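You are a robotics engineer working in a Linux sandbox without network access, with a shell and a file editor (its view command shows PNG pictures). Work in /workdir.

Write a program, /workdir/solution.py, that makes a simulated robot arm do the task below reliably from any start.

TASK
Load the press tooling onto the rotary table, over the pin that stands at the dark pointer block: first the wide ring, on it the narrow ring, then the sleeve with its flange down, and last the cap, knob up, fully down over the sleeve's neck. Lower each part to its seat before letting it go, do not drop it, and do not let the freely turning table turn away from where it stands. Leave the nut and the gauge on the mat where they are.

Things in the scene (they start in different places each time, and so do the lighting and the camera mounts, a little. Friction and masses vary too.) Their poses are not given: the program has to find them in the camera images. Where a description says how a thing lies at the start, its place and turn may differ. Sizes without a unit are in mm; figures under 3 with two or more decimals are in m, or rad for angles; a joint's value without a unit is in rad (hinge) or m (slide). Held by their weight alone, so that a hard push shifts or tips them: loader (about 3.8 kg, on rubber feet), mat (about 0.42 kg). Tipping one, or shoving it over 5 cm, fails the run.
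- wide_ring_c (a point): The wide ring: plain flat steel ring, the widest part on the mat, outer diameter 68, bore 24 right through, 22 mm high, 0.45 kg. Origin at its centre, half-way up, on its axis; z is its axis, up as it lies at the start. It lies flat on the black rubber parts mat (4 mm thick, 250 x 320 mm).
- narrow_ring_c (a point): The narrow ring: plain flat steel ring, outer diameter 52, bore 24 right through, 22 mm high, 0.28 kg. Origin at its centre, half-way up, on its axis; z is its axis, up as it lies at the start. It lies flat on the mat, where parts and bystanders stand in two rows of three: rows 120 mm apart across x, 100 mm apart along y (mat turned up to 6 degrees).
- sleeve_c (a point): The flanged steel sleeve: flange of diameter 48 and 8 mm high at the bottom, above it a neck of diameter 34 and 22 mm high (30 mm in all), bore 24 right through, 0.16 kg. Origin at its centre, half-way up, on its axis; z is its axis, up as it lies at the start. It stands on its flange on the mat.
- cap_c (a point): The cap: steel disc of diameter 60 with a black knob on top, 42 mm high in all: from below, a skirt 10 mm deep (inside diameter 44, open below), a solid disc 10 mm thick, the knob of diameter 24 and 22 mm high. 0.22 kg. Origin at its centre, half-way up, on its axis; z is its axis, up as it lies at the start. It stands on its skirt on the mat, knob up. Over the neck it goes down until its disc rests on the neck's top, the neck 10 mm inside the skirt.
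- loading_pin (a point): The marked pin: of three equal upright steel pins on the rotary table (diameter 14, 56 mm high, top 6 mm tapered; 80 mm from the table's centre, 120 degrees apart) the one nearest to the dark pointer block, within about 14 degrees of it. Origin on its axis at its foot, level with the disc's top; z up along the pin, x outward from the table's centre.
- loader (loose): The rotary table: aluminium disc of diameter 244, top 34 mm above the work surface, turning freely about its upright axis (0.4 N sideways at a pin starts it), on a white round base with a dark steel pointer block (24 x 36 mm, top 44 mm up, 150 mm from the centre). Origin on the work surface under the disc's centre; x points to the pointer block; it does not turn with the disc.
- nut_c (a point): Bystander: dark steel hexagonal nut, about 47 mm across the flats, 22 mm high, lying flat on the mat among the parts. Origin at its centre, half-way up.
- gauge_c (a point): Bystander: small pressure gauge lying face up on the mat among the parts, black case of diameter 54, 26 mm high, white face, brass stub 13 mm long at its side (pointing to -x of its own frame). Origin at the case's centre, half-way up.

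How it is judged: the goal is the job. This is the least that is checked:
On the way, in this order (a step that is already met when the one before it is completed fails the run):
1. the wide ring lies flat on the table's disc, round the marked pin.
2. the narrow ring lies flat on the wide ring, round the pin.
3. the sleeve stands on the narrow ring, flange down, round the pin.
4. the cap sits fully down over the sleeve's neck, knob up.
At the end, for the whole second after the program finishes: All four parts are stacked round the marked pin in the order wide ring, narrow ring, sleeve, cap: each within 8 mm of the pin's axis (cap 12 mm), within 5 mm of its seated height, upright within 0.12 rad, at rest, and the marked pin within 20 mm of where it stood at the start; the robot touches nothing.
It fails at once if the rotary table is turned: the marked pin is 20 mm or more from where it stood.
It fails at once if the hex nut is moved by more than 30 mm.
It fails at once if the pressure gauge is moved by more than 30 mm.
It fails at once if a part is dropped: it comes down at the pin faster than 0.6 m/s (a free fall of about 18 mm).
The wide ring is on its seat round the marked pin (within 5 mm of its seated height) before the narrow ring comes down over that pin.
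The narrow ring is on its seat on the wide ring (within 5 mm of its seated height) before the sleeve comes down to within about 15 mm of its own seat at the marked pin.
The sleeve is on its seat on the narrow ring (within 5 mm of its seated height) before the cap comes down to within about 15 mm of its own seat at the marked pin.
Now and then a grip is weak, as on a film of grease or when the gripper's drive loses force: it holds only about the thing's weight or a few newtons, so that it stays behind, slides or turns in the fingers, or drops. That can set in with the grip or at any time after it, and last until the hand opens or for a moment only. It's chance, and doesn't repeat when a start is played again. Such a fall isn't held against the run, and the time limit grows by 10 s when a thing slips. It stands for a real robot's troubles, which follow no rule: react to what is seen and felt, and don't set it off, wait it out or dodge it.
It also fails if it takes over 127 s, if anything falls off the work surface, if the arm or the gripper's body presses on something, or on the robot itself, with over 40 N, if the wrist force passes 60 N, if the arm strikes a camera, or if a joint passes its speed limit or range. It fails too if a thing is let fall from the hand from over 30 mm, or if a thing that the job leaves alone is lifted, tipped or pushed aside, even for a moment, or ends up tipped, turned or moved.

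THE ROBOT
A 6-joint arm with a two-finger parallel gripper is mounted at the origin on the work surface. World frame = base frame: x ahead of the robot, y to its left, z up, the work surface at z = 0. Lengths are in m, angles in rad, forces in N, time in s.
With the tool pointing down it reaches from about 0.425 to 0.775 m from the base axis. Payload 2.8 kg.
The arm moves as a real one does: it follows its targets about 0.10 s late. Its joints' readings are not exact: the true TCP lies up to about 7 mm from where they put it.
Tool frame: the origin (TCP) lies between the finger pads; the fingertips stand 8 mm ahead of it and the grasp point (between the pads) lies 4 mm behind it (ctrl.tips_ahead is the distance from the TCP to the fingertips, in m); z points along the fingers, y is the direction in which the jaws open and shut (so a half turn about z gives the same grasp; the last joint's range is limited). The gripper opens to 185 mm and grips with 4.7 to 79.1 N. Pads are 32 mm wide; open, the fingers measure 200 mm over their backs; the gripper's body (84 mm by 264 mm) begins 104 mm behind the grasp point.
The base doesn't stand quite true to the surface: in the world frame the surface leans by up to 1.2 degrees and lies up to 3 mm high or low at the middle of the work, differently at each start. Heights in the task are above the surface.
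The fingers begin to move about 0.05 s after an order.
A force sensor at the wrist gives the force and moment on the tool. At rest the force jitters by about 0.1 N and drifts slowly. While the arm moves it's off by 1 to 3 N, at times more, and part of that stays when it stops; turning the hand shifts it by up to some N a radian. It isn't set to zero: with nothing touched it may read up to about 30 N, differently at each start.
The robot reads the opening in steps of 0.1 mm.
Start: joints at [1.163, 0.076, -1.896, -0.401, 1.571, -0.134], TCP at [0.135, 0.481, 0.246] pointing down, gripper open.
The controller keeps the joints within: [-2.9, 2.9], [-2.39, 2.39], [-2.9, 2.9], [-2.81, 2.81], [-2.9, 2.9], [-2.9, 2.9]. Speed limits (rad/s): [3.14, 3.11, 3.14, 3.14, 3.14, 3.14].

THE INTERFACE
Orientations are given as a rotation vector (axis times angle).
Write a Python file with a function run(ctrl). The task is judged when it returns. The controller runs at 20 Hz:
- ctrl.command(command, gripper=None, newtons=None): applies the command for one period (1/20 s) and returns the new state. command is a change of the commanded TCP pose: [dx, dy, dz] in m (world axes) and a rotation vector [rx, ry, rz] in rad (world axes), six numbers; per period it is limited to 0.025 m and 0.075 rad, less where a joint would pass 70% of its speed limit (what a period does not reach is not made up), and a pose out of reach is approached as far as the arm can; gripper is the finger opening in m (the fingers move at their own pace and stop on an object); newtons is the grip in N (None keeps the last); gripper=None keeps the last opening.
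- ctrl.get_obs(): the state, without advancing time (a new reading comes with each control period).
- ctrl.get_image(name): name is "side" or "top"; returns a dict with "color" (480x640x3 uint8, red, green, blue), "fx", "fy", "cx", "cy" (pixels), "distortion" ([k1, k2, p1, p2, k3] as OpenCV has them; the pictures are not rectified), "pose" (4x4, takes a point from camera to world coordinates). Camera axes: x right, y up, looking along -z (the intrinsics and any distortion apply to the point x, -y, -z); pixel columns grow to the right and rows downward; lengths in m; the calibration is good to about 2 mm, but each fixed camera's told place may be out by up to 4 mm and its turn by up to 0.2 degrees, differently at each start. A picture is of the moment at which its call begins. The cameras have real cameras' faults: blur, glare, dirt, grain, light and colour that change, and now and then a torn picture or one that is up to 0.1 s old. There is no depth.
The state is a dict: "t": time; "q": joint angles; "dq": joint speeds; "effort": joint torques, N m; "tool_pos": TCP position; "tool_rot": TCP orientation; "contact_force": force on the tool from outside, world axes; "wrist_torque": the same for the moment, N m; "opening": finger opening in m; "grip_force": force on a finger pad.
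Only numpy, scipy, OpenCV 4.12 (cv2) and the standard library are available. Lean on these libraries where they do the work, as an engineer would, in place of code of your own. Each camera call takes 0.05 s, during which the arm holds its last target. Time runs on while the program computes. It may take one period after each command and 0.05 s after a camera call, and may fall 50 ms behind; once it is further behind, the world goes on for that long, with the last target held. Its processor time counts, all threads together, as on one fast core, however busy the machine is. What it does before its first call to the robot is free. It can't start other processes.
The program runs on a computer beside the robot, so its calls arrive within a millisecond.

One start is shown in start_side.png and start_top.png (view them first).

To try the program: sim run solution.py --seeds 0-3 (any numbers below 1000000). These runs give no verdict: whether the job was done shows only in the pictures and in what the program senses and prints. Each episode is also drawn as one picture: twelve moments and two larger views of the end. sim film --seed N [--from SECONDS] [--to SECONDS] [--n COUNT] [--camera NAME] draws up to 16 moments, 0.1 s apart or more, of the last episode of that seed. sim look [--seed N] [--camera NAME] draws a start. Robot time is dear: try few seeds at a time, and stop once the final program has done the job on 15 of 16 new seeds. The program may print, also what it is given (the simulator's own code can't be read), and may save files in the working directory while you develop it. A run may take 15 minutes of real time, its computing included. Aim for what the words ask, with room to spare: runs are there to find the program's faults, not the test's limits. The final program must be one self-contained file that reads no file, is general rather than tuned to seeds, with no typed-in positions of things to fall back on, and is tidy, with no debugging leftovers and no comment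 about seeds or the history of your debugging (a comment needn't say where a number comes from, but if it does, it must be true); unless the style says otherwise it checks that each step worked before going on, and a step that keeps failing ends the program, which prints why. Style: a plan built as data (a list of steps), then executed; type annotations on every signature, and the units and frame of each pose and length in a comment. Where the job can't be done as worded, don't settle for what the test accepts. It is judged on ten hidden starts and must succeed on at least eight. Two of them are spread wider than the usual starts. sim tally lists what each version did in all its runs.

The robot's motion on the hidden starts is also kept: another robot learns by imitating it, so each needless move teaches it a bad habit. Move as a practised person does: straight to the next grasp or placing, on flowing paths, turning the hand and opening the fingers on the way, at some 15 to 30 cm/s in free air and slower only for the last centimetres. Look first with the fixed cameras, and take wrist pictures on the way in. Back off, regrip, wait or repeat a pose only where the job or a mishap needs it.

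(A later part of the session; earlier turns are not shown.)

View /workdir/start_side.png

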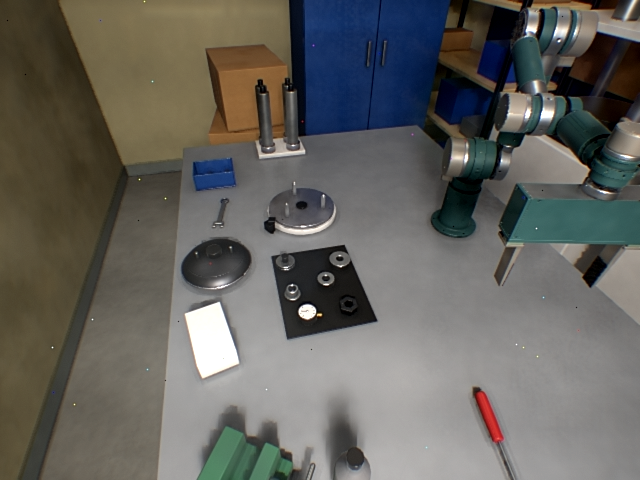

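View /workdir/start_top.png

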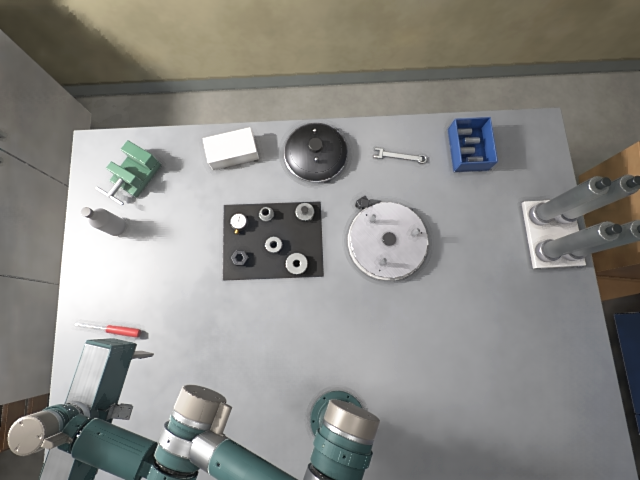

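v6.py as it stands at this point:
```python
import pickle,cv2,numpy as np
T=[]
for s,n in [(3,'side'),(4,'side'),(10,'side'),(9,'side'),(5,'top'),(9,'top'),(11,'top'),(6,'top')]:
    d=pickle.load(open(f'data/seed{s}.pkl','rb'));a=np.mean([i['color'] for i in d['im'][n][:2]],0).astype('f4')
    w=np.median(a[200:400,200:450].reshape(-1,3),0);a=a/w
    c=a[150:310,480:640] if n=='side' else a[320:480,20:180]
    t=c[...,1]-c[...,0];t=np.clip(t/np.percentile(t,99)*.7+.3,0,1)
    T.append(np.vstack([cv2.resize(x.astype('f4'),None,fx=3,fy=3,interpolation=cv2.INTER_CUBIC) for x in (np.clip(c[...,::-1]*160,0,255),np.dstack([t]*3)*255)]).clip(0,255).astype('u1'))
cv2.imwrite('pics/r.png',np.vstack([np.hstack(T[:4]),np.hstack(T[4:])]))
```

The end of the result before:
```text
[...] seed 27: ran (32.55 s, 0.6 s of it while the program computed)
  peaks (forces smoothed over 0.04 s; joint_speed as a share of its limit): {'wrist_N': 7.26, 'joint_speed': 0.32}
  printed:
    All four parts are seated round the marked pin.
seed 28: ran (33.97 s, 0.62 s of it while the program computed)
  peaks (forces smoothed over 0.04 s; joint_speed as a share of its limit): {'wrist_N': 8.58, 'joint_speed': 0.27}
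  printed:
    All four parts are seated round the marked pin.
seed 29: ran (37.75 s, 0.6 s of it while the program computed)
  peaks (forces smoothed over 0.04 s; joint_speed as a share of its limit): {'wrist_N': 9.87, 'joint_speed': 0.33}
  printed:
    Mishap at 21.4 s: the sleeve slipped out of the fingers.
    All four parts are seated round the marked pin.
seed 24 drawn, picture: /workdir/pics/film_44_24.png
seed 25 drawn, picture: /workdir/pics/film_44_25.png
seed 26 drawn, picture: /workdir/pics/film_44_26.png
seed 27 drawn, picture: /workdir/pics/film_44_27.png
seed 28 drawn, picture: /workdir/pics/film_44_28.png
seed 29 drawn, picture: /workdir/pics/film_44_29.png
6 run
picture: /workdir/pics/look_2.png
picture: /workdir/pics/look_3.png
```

```bash
cd /workdir && cat > t20.py <<'E'
import sys,glob,cv2,numpy as np
rows=[]
for s in sys.argv[1:]:
    f=sorted(glob.glob(f'pics/film_*_{s}.png'),key=lambda p:int(p.split('_')[1]))[-1]
    im=cv2.imread(f)
    first=cv2.resize(im[45:225,30:270],None,fx=2.5,fy=2.5,interpolation=cv2.INTER_CUBIC)
    top=im[675:1125,0:600]
    side=cv2.resize(im[675+130:675+380,600+130:600+463],(600,450),interpolation=cv2.INTER_CUBIC)
    r=np.hstack([first,top,side]); cv2.putText(r,s,(10,40),0,1.2,(0,255,255),2); rows.append(r)
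cv2.imwrite('pics/r.png',np.vstack(rows))
E
python3 t20.py 24 25 26; cp pics/r.png pics/ra.png; python3 t20.py 27 28 29; cp pics/r.png pics/rb.png
python3 -c "
import cv2,numpy as np
cv2.imwrite('pics/rc.png',np.hstack([cv2.imread('pics/look_2.png'),cv2.imread('pics/look_3.png')]))"
```

View /workdir/pics/ra.png

View /workdir/pics/rb.png

View /workdir/pics/rc.png

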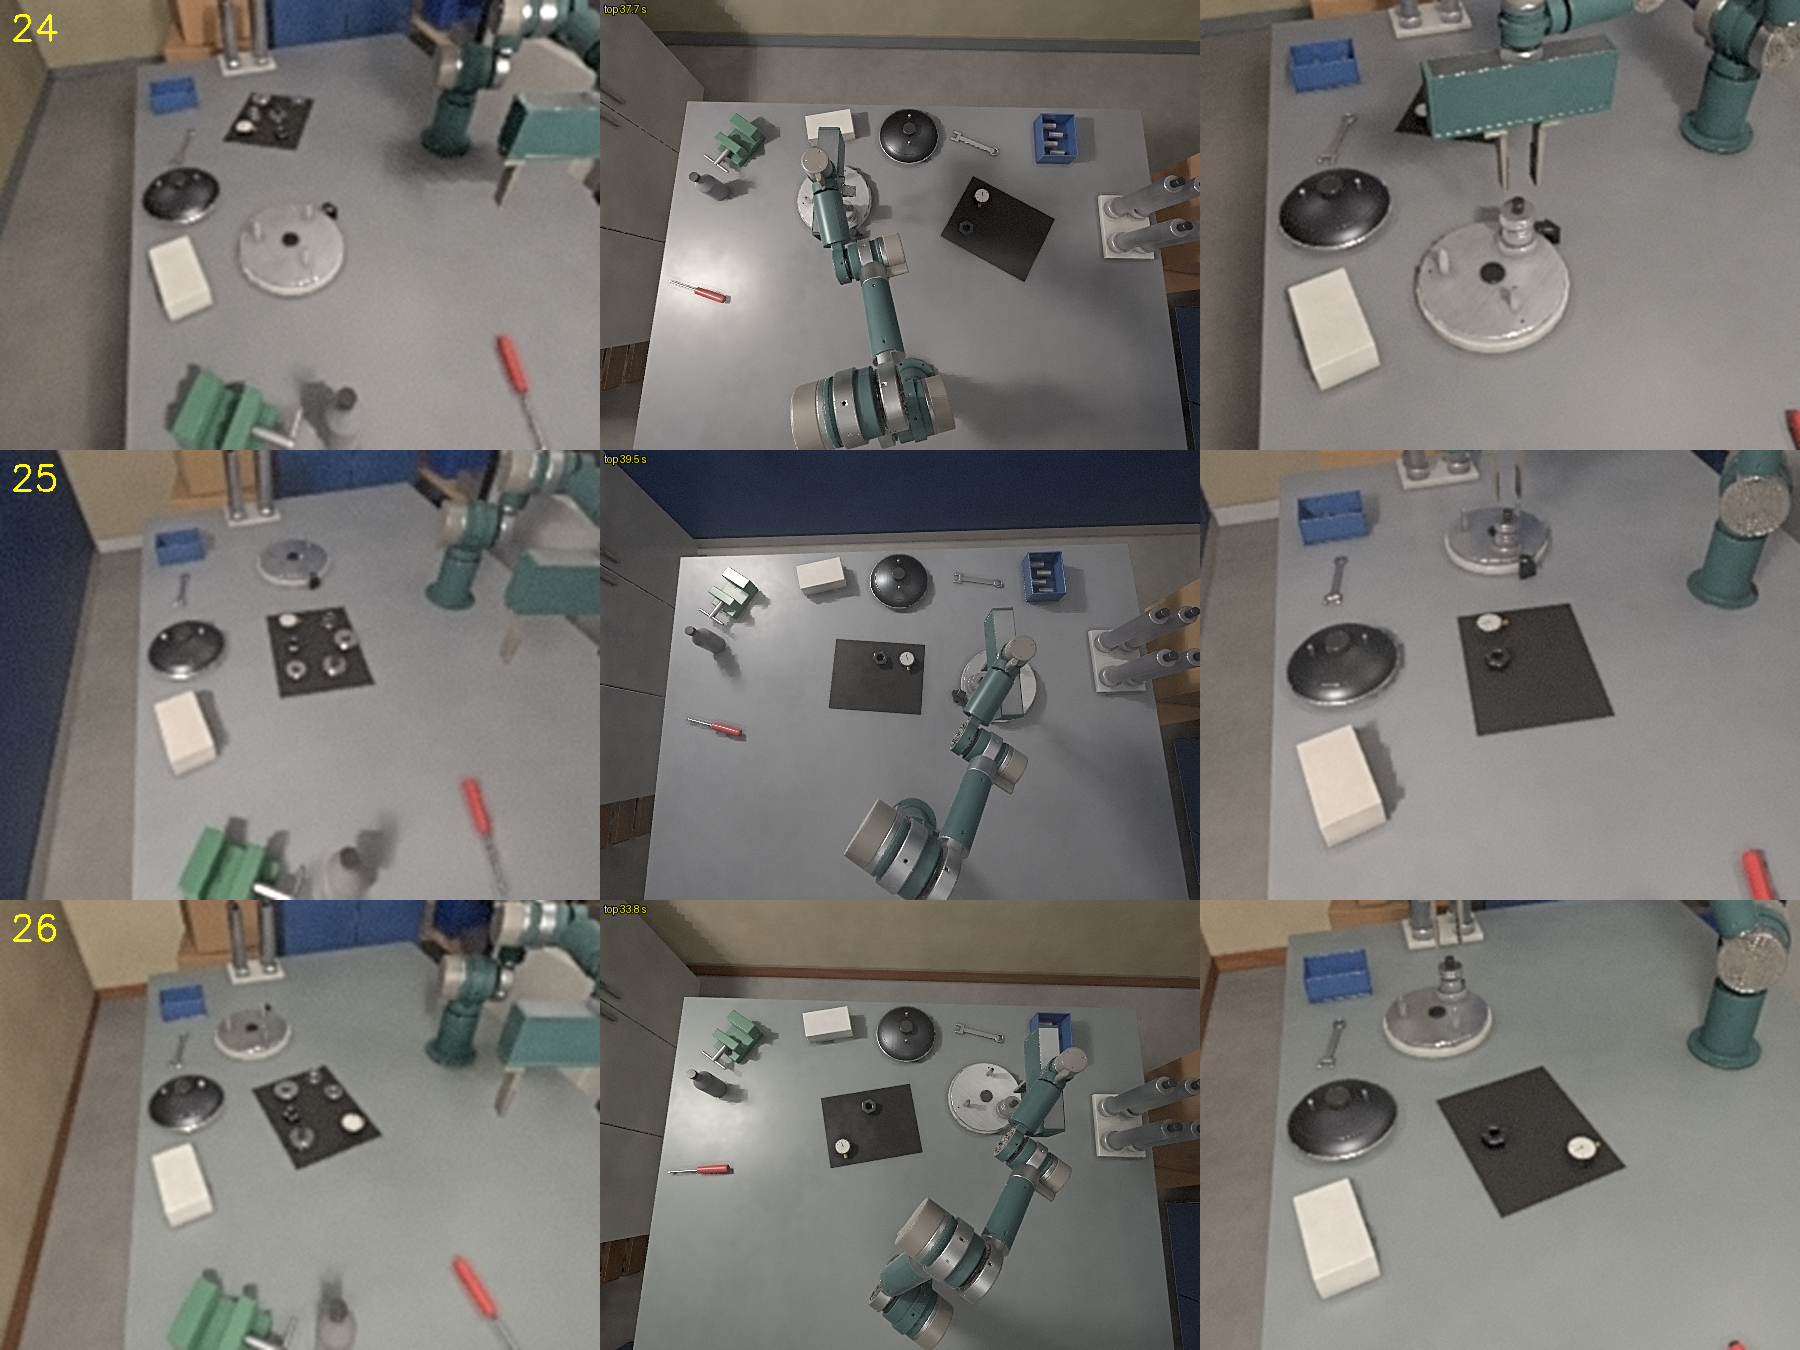

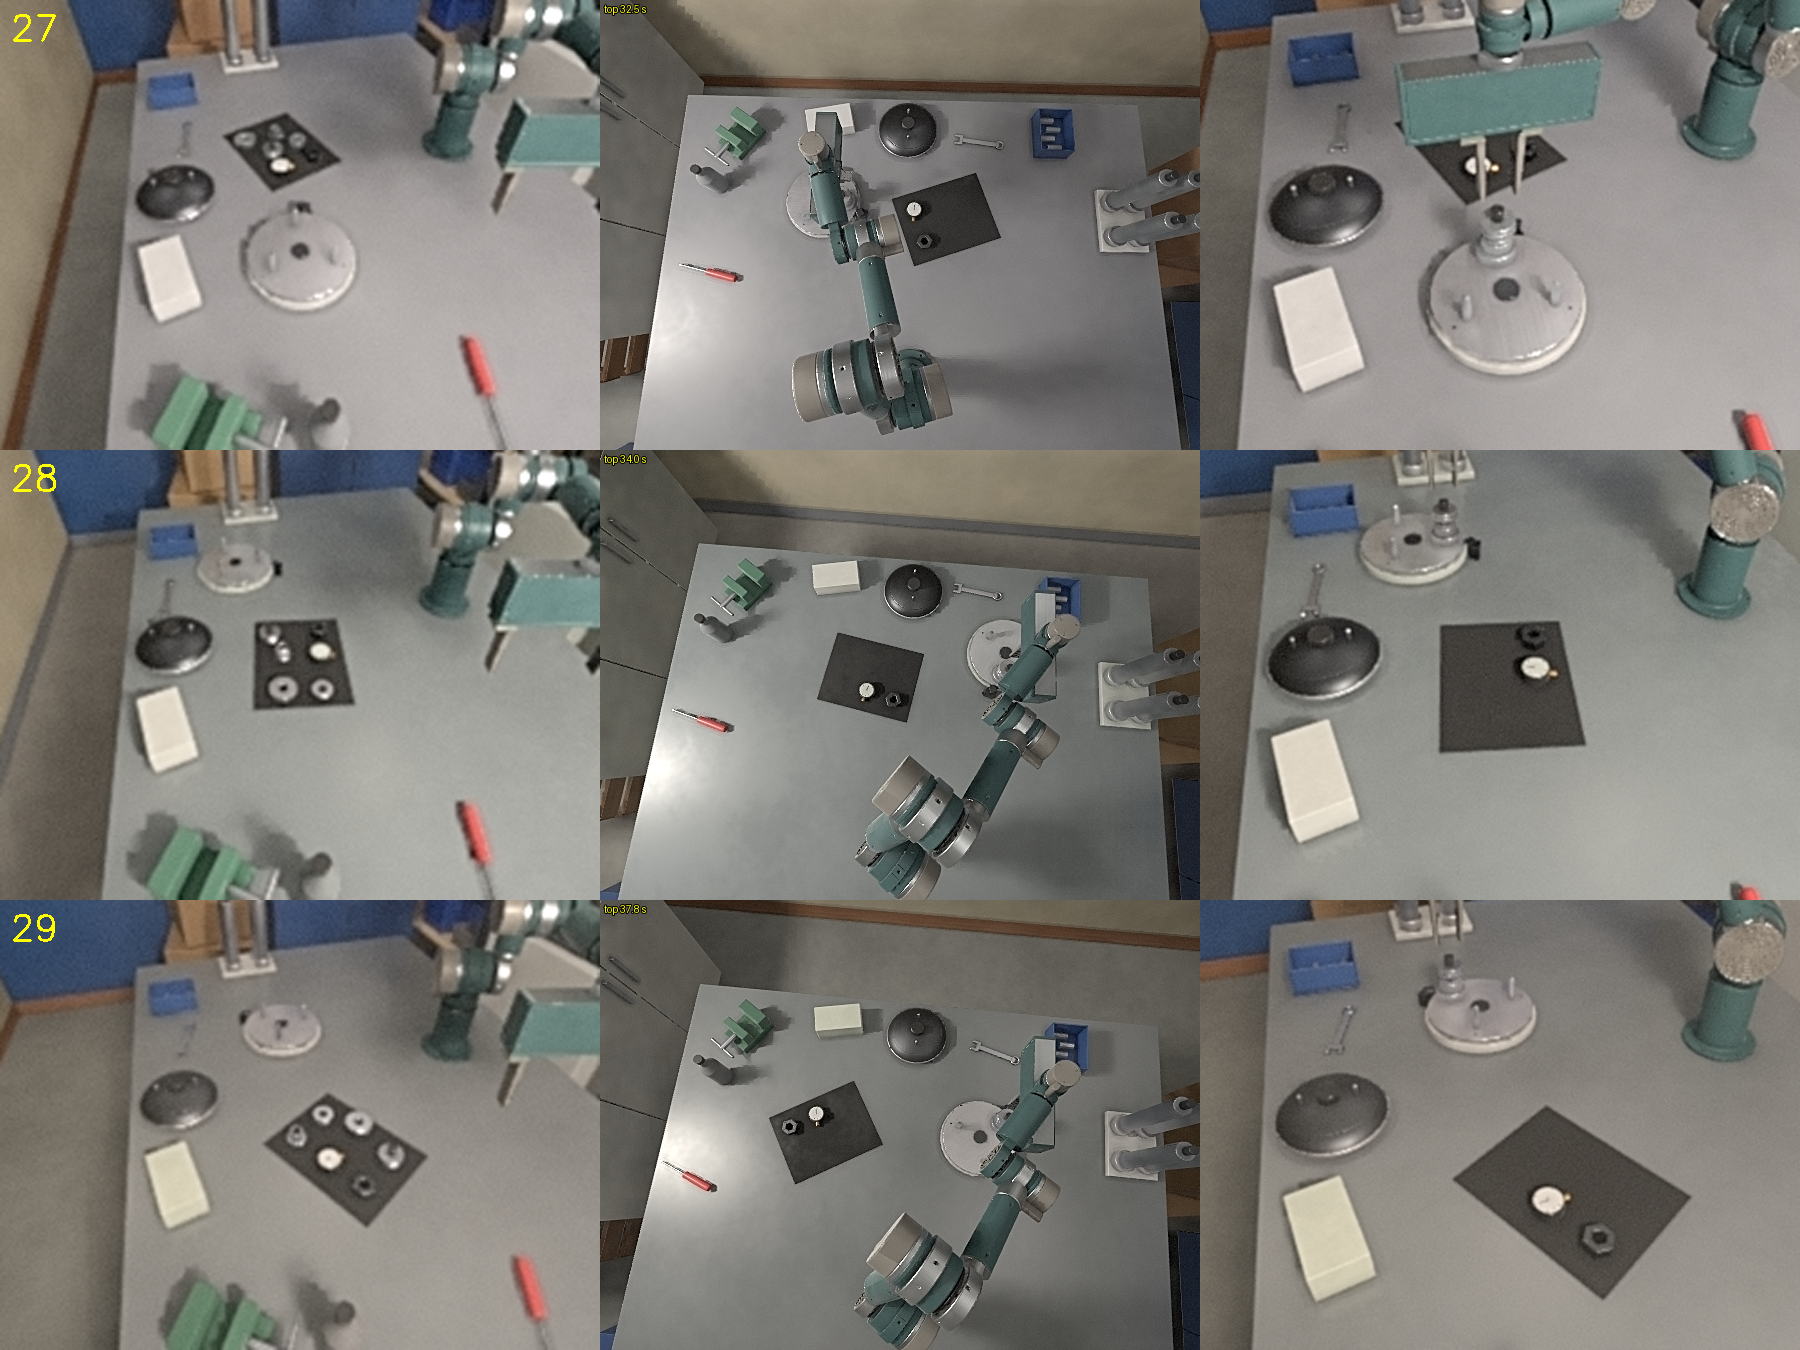

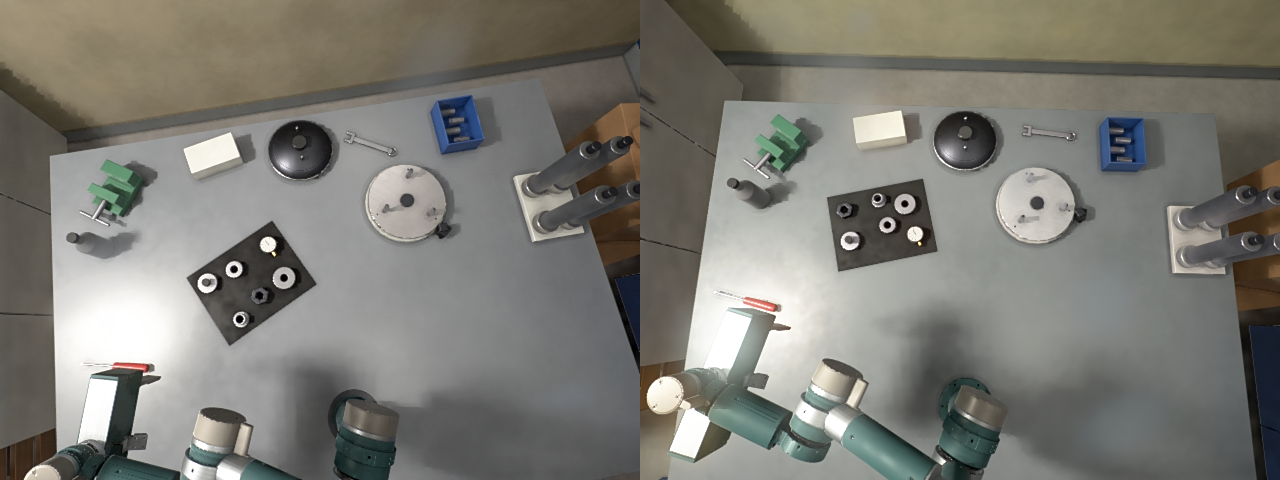

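```bash
cd /workdir && sim run solution.py --seeds 30-35; python3 t20.py 30 31 32; cp pics/r.png pics/ra.png; python3 t20.py 33 34 35; cp pics/r.png pics/rb.png
```

View /workdir/pics/ra.png

View /workdir/pics/rb.png

```text
seed 30: ran (32.45 s, 0.65 s of it while the program computed)
  peaks (forces smoothed over 0.04 s; joint_speed as a share of its limit): {'wrist_N': 8.5, 'joint_speed': 0.41}
  printed:
    All four parts are seated round the marked pin.
seed 31: ran (33.59 s, 0.59 s of it while the program computed)
  peaks (forces smoothed over 0.04 s; joint_speed as a share of its limit): {'wrist_N': 11.0, 'joint_speed': 0.32}
  printed:
    All four parts are seated round the marked pin.
seed 32: ran (33.41 s, 0.61 s of it while the program computed)
  peaks (forces smoothed over 0.04 s; joint_speed as a share of its limit): {'wrist_N': 8.52, 'joint_speed': 0.38}
  printed:
    All four parts are seated round the marked pin.
seed 33: ran (37.31 s, 0.76 s of it while the program computed)
  peaks (forces smoothed over 0.04 s; joint_speed as a share of its limit): {'wrist_N': 7.88, 'joint_speed': 0.38}
  printed:
    All four parts are seated round the marked pin.
seed 34: ran (31.89 s, 0.59 s of it while the program computed)
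  peaks (forces smoothed over 0.04 s; joint_speed as a share of its limit): {'wrist_N': 12.71, 'joint_speed': 0.26}
  printed:
    All four parts are seated round the marked pin.
seed 35: ran (40.74 s, 0.49 s of it while the program computed)
  peaks (forces smoothed over 0.04 s; joint_speed as a share of its limit): {'wrist_N': 11.09, 'joint_speed': 0.29}
  printed:
    Mishap at 7.0 s: the wide ring slipped out of the fingers.
    All four parts are seated round the marked pin.
seed 30 drawn, picture: /workdir/pics/film_50_30.png
seed 31 drawn, picture: /workdir/pics/film_50_31.png
seed 32 drawn, picture: /workdir/pics/film_50_32.png
seed 33 drawn, picture: /workdir/pics/film_50_33.png
seed 34 drawn, picture: /workdir/pics/film_50_34.png
seed 35 drawn, picture: /workdir/pics/film_50_35.png
6 run
```

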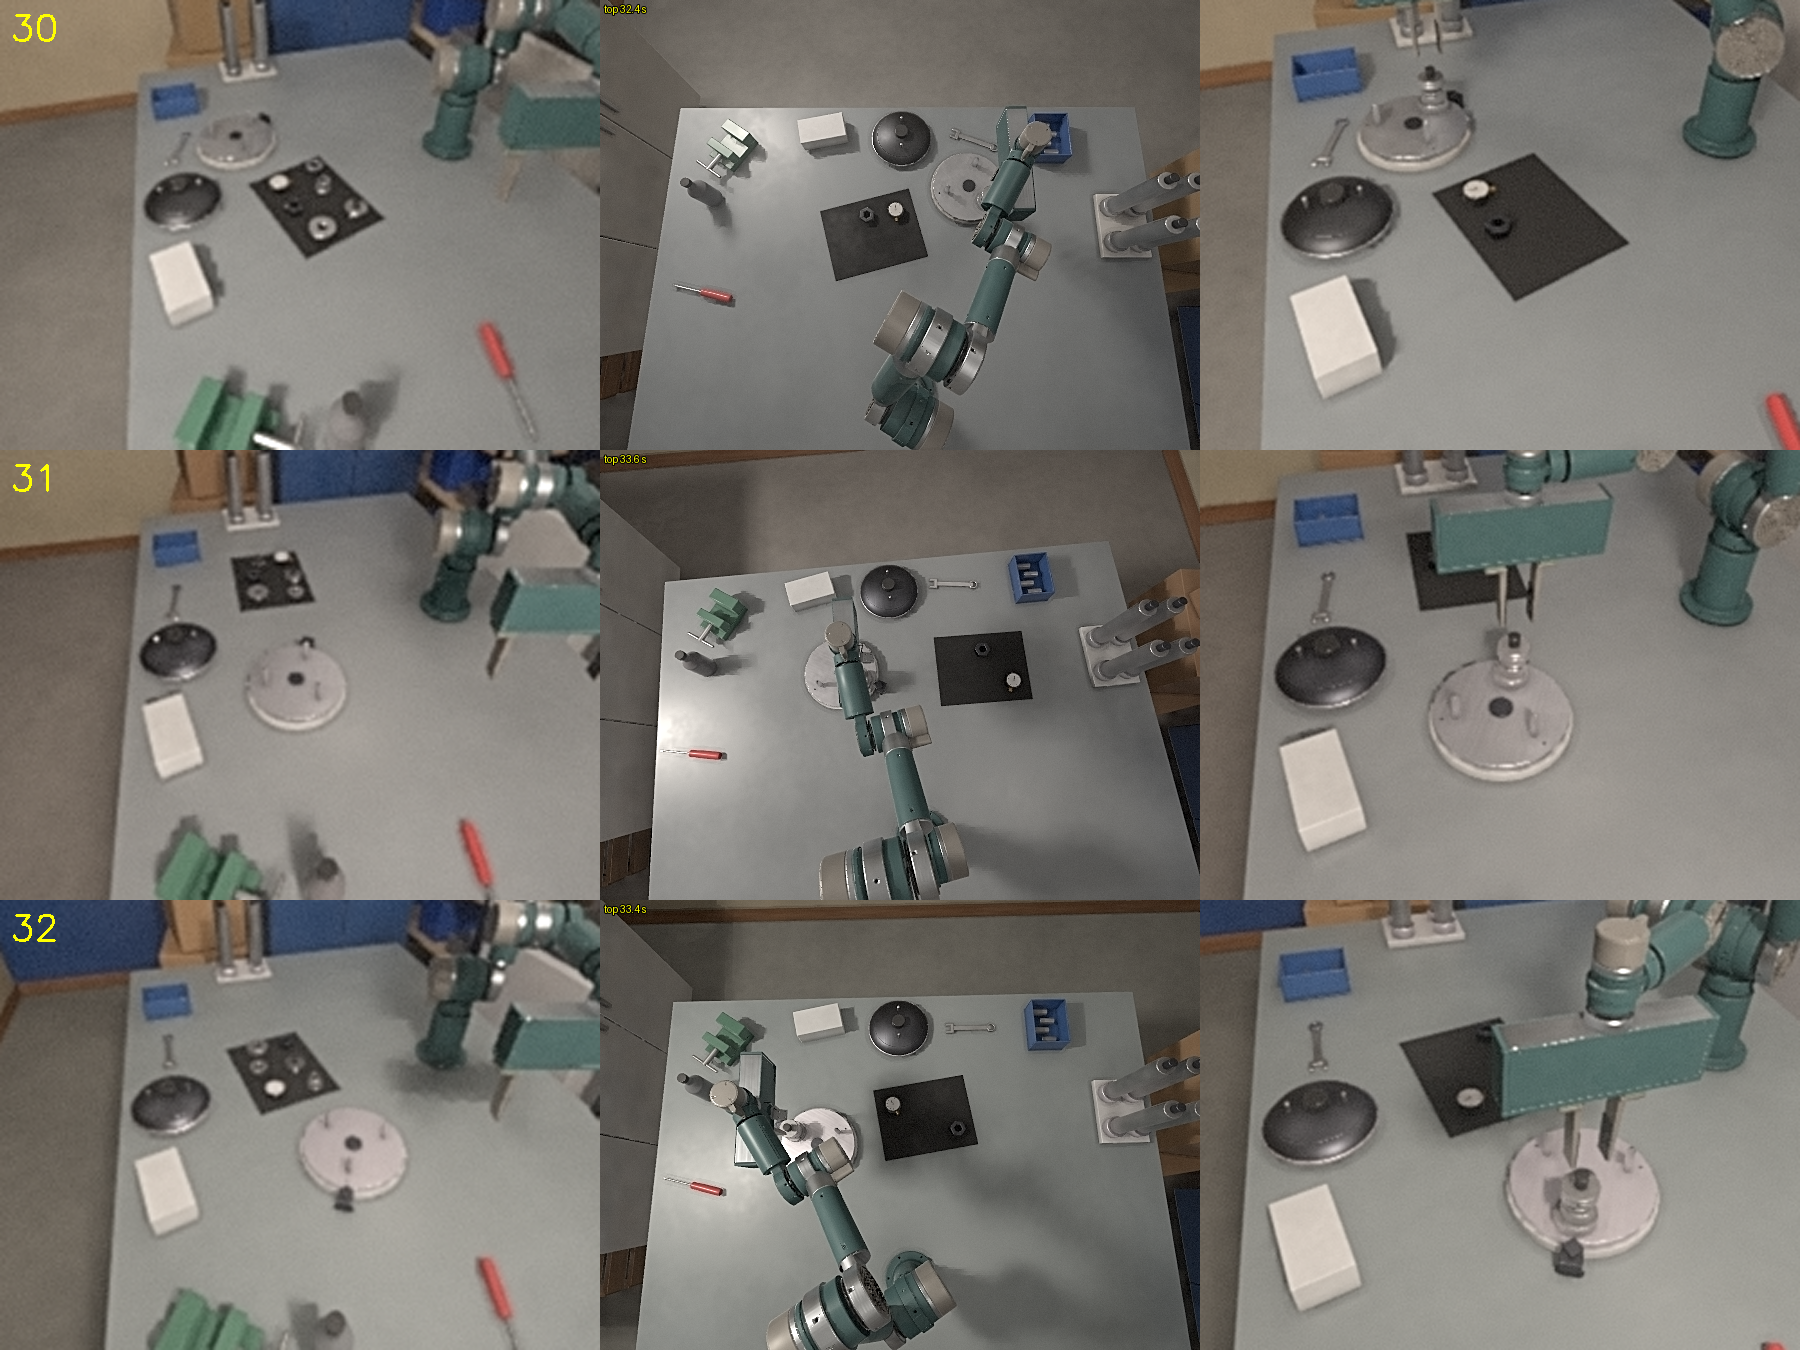

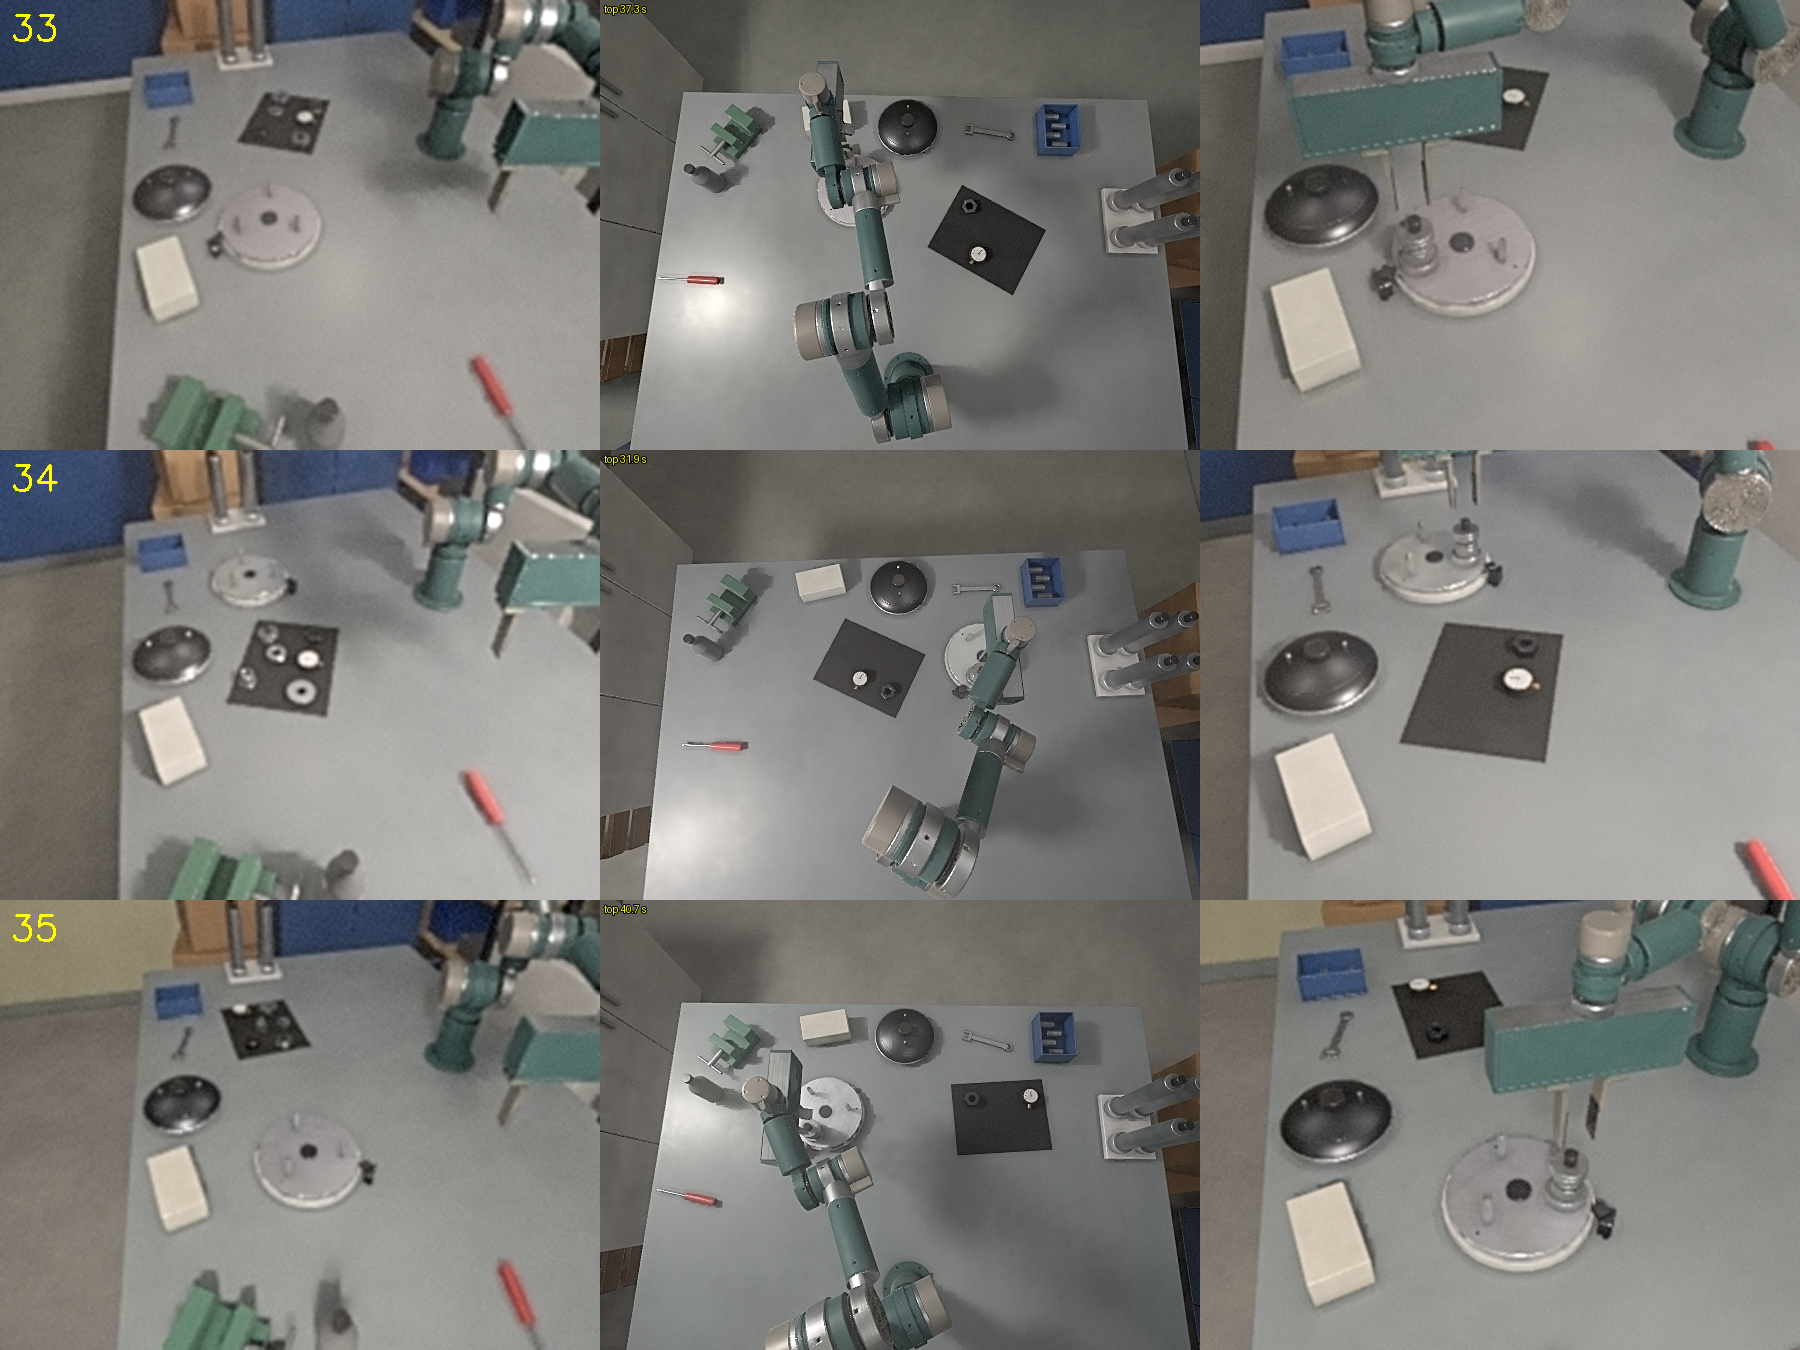

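```bash
cd /workdir && sim tally | tail -60; grep -nE "DBG|seed|open\(|\.dbg|import " solution.py; sed -n 1,110p solution.py; sim film --seed 25 --from 12.6 --to 15.6 --n 16 --camera side
```

```text
version 1, cap.py: 12 runs, on seeds 0-11; peak wrist force 0 N, highest fall 0 mm, largest shift of a thing to be left alone 0 mm
version 2, ex1.py: 1 runs, on seeds 7; peak wrist force 6 N, highest fall 0 mm, largest shift of a thing to be left alone 0 mm
version 3, dev.py: 1 runs, on seeds 7; peak wrist force 8 N, highest fall 0 mm, largest shift of a thing to be left alone 0 mm
version 4, dev.py: 4 runs, on seeds 0,3-5; peak wrist force 20 N, highest fall 0 mm, largest shift of a thing to be left alone 4 mm
version 5, dev.py: 4 runs, on seeds 3,5-6,9; peak wrist force 33 N, highest fall 0 mm, largest shift of a thing to be left alone 0 mm
version 6, dev.py: 1 runs, on seeds 8; peak wrist force 49 N, highest fall 0 mm, largest shift of a thing to be left alone 0 mm
version 7, dev.py: 1 runs, on seeds 2; peak wrist force 18 N, highest fall 0 mm, largest shift of a thing to be left alone 0 mm
version 8, dev.py: 1 runs, on seeds 1; peak wrist force 50 N, highest fall 82 mm, largest shift of a thing to be left alone 0 mm
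version 9, dev.py: 1 runs, on seeds 10; peak wrist force 6 N, highest fall 15 mm, largest shift of a thing to be left alone 0 mm
version 10, dev.py: 8 runs, on seeds 12-19; peak wrist force 14 N, highest fall 0 mm, largest shift of a thing to be left alone 0 mm
version 11, solution.py as it stands: 16 runs, on seeds 20-35; peak wrist force 13 N, highest fall 6 mm, largest shift of a thing to be left alone 0 mm
14:from __future__ import annotations
16:from collections import Counter
17:from dataclasses import dataclass, field, replace
18:from typing import Any, Callable, Iterable, Sequence
20:import cv2
21:import numpy as np
22:from scipy.optimize import linear_sum_assignment
23:from scipy.spatial.distance import cdist
24:from scipy.spatial.transform import Rotation
"""Stack four press-tooling parts over the marked pin of a rotary table.

Lengths are in m, angles in rad, forces in N and times in s, unless a comment says px.
Frames:
  world    the robot's base frame, in which the controller reports and is commanded.
  surface  the world frame levelled onto the work surface as the cameras see it, so that
           z is the height above that surface. All seeing and planning is done in it.
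  tool     origin at the TCP, z along the fingers, y along the jaws' travel.

The cameras and the arm are each out by more than the parts' clearance. So the hand is
located in the same pictures as the parts, and the difference from the arm's own reading
is taken out of every target. Seating is confirmed by touch.
"""
from __future__ import annotations

from collections import Counter
from dataclasses import dataclass, field, replace
from typing import Any, Callable, Iterable, Sequence

import cv2
import numpy as np
from scipy.optimize import linear_sum_assignment
from scipy.spatial.distance import cdist
from scipy.spatial.transform import Rotation

Array = np.ndarray
UP = np.array([0.0, 0.0, 1.0])


class StepFailed(Exception):
    """A step cannot be completed; the message says why."""


# ---------------------------------------------------------------- the things

@dataclass(frozen=True)
class Thing:
    """A round thing standing upright. Sizes in m, heights from its own underside."""
    name: str
    radius: float                                 # of its widest section
    height: float
    rims: tuple[tuple[float, float, int], ...]    # radius, height, +1 bright / -1 dark inside
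    grip_width: float = 0.0                       # diameter of the section that is gripped
    tip_height: float = 0.0                       # where the fingertips go
    seat: float = 0.0                             # its underside above the disc, once loaded


WIDE = Thing("wide ring", 0.034, 0.022, ((0.034, 0.022, 1), (0.012, 0.022, -1)),
             grip_width=0.068, tip_height=0.007, seat=0.0)
NARROW = Thing("narrow ring", 0.026, 0.022, ((0.026, 0.022, 1), (0.012, 0.022, -1)),
               grip_width=0.052, tip_height=0.007, seat=0.022)
SLEEVE = Thing("sleeve", 0.024, 0.030, ((0.024, 0.008, 1), (0.017, 0.030, 1), (0.012, 0.030, -1)),
               grip_width=0.034, tip_height=0.0145, seat=0.044)
CAP = Thing("cap", 0.030, 0.042, ((0.030, 0.020, 1), (0.012, 0.042, -1)),
            grip_width=0.024, tip_height=0.0265, seat=0.064)
NUT = Thing("nut", 0.028, 0.022, ((0.025, 0.022, 1), (0.012, 0.022, -1)))
GAUGE = Thing("gauge", 0.040, 0.026, ((0.025, 0.026, 1),))    # radius includes the stub
PARTS = (WIDE, NARROW, SLEEVE, CAP)

MAT_SIZE = np.array([0.250, 0.320])    # m, along the mat's own x and y
MAT_TOP = 0.004                        # m, surface z
DISC_TOP = 0.034                       # m, surface z
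PIN_TOP = 0.090                        # m, surface z
POINTER_TOP = 0.044                    # m, surface z
PIN_RADIUS = 0.007                     # m
DISC_RADIUS = 0.122                    # m
DISC_CHAMFER = 0.0015                  # m
HUB_RADIUS = 0.0225                    # m, the dark boss in the middle of the disc
HUB_TOP = 0.036                        # m, surface z
PIN_CIRCLE = 0.080                     # m from the table's centre
DOT_CIRCLE = 0.105                     # m from the table's centre: a dark dot marks each pin
POINTER_CIRCLE = 0.150                 # m from the table's centre


# ---------------------------------------------------------------- pictures and edges

def heading(angle: float | Array) -> Array:
    """Horizontal unit vectors (..., 3) at `angle` (rad) from x."""
    return np.stack([np.cos(angle), np.sin(angle), np.zeros_like(angle)], axis=-1)


def transform(pose: Array, points: Array) -> Array:
    """Apply a 4x4 pose to points (..., 3), in m."""
    return points @ pose[:3, :3].T + pose[:3, 3]


def make_pose(turn: Array, shift: Array, pivot: Array) -> Array:
    """4x4 pose: rotation vector `turn` (rad) about the point `pivot` (m), then `shift` (m)."""
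    pose = np.eye(4)
    pose[:3, :3] = cv2.Rodrigues(np.asarray(turn, float))[0]
    pose[:3, 3] = pivot + shift - pose[:3, :3] @ pivot
    return pose


def sample(image: Array, pixels: Array) -> Array:
    """Interpolated image values at pixels (rows, columns, 2)."""
    return cv2.remap(image, pixels.astype(np.float32), None, cv2.INTER_LINEAR,
                     borderMode=cv2.BORDER_REPLICATE)


def edge_field(image: Array) -> Array:
    """Image gradient (h, w, 2), scaled to 0..1 against the local contrast and the grain."""
    image = cv2.GaussianBlur(image, (0, 0), 0.7)
    gx, gy = cv2.Sobel(image, -1, 1, 0), cv2.Sobel(image, -1, 0, 1)
    power = gx * gx + gy * gy
    floor = 8 * float(np.median(power[::5, ::5])) + 1e-4
    scale = np.sqrt(power + 2 * cv2.blur(power, (13, 13)) + floor)
    return cv2.merge([gx / scale, gy / scale])


picture: /workdir/pics/part_1_25.png
```

View /workdir/pics/part_1_25.png

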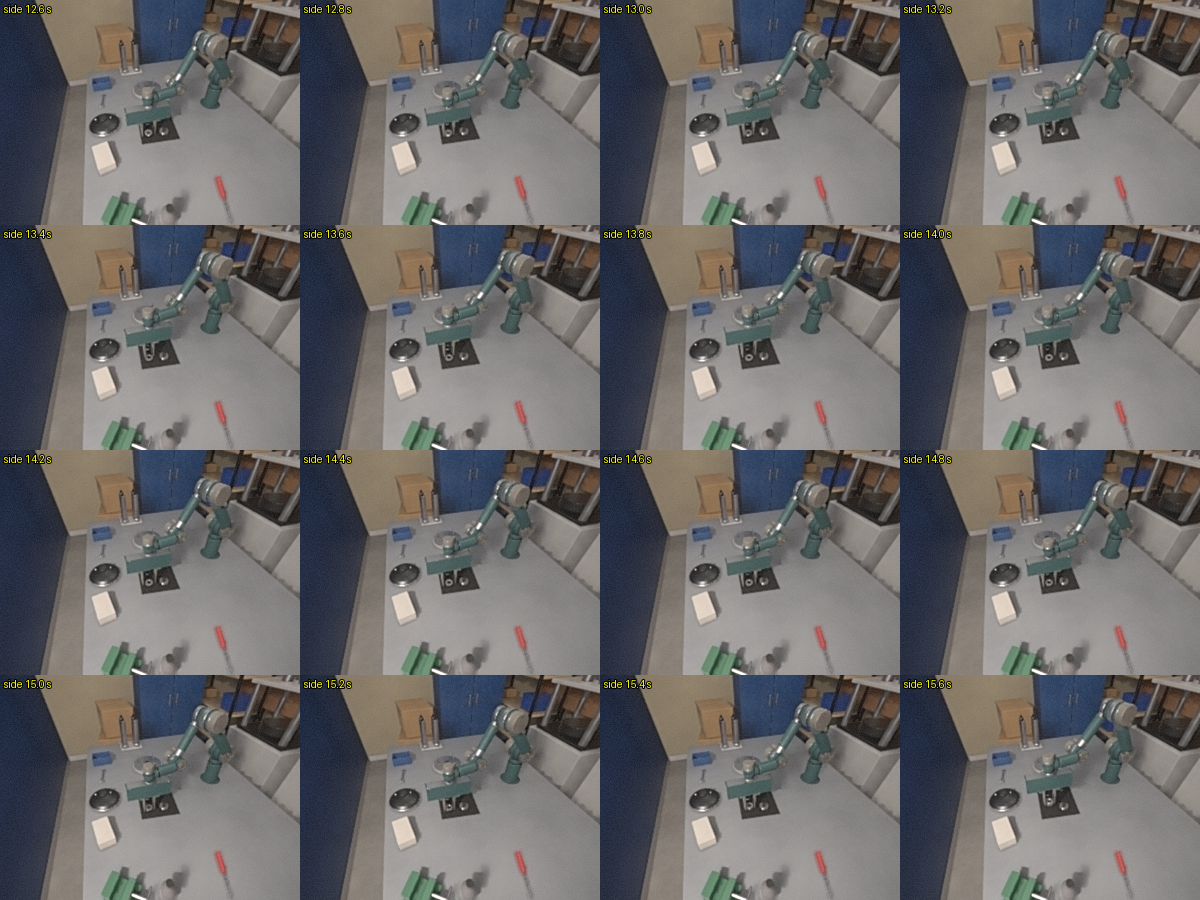

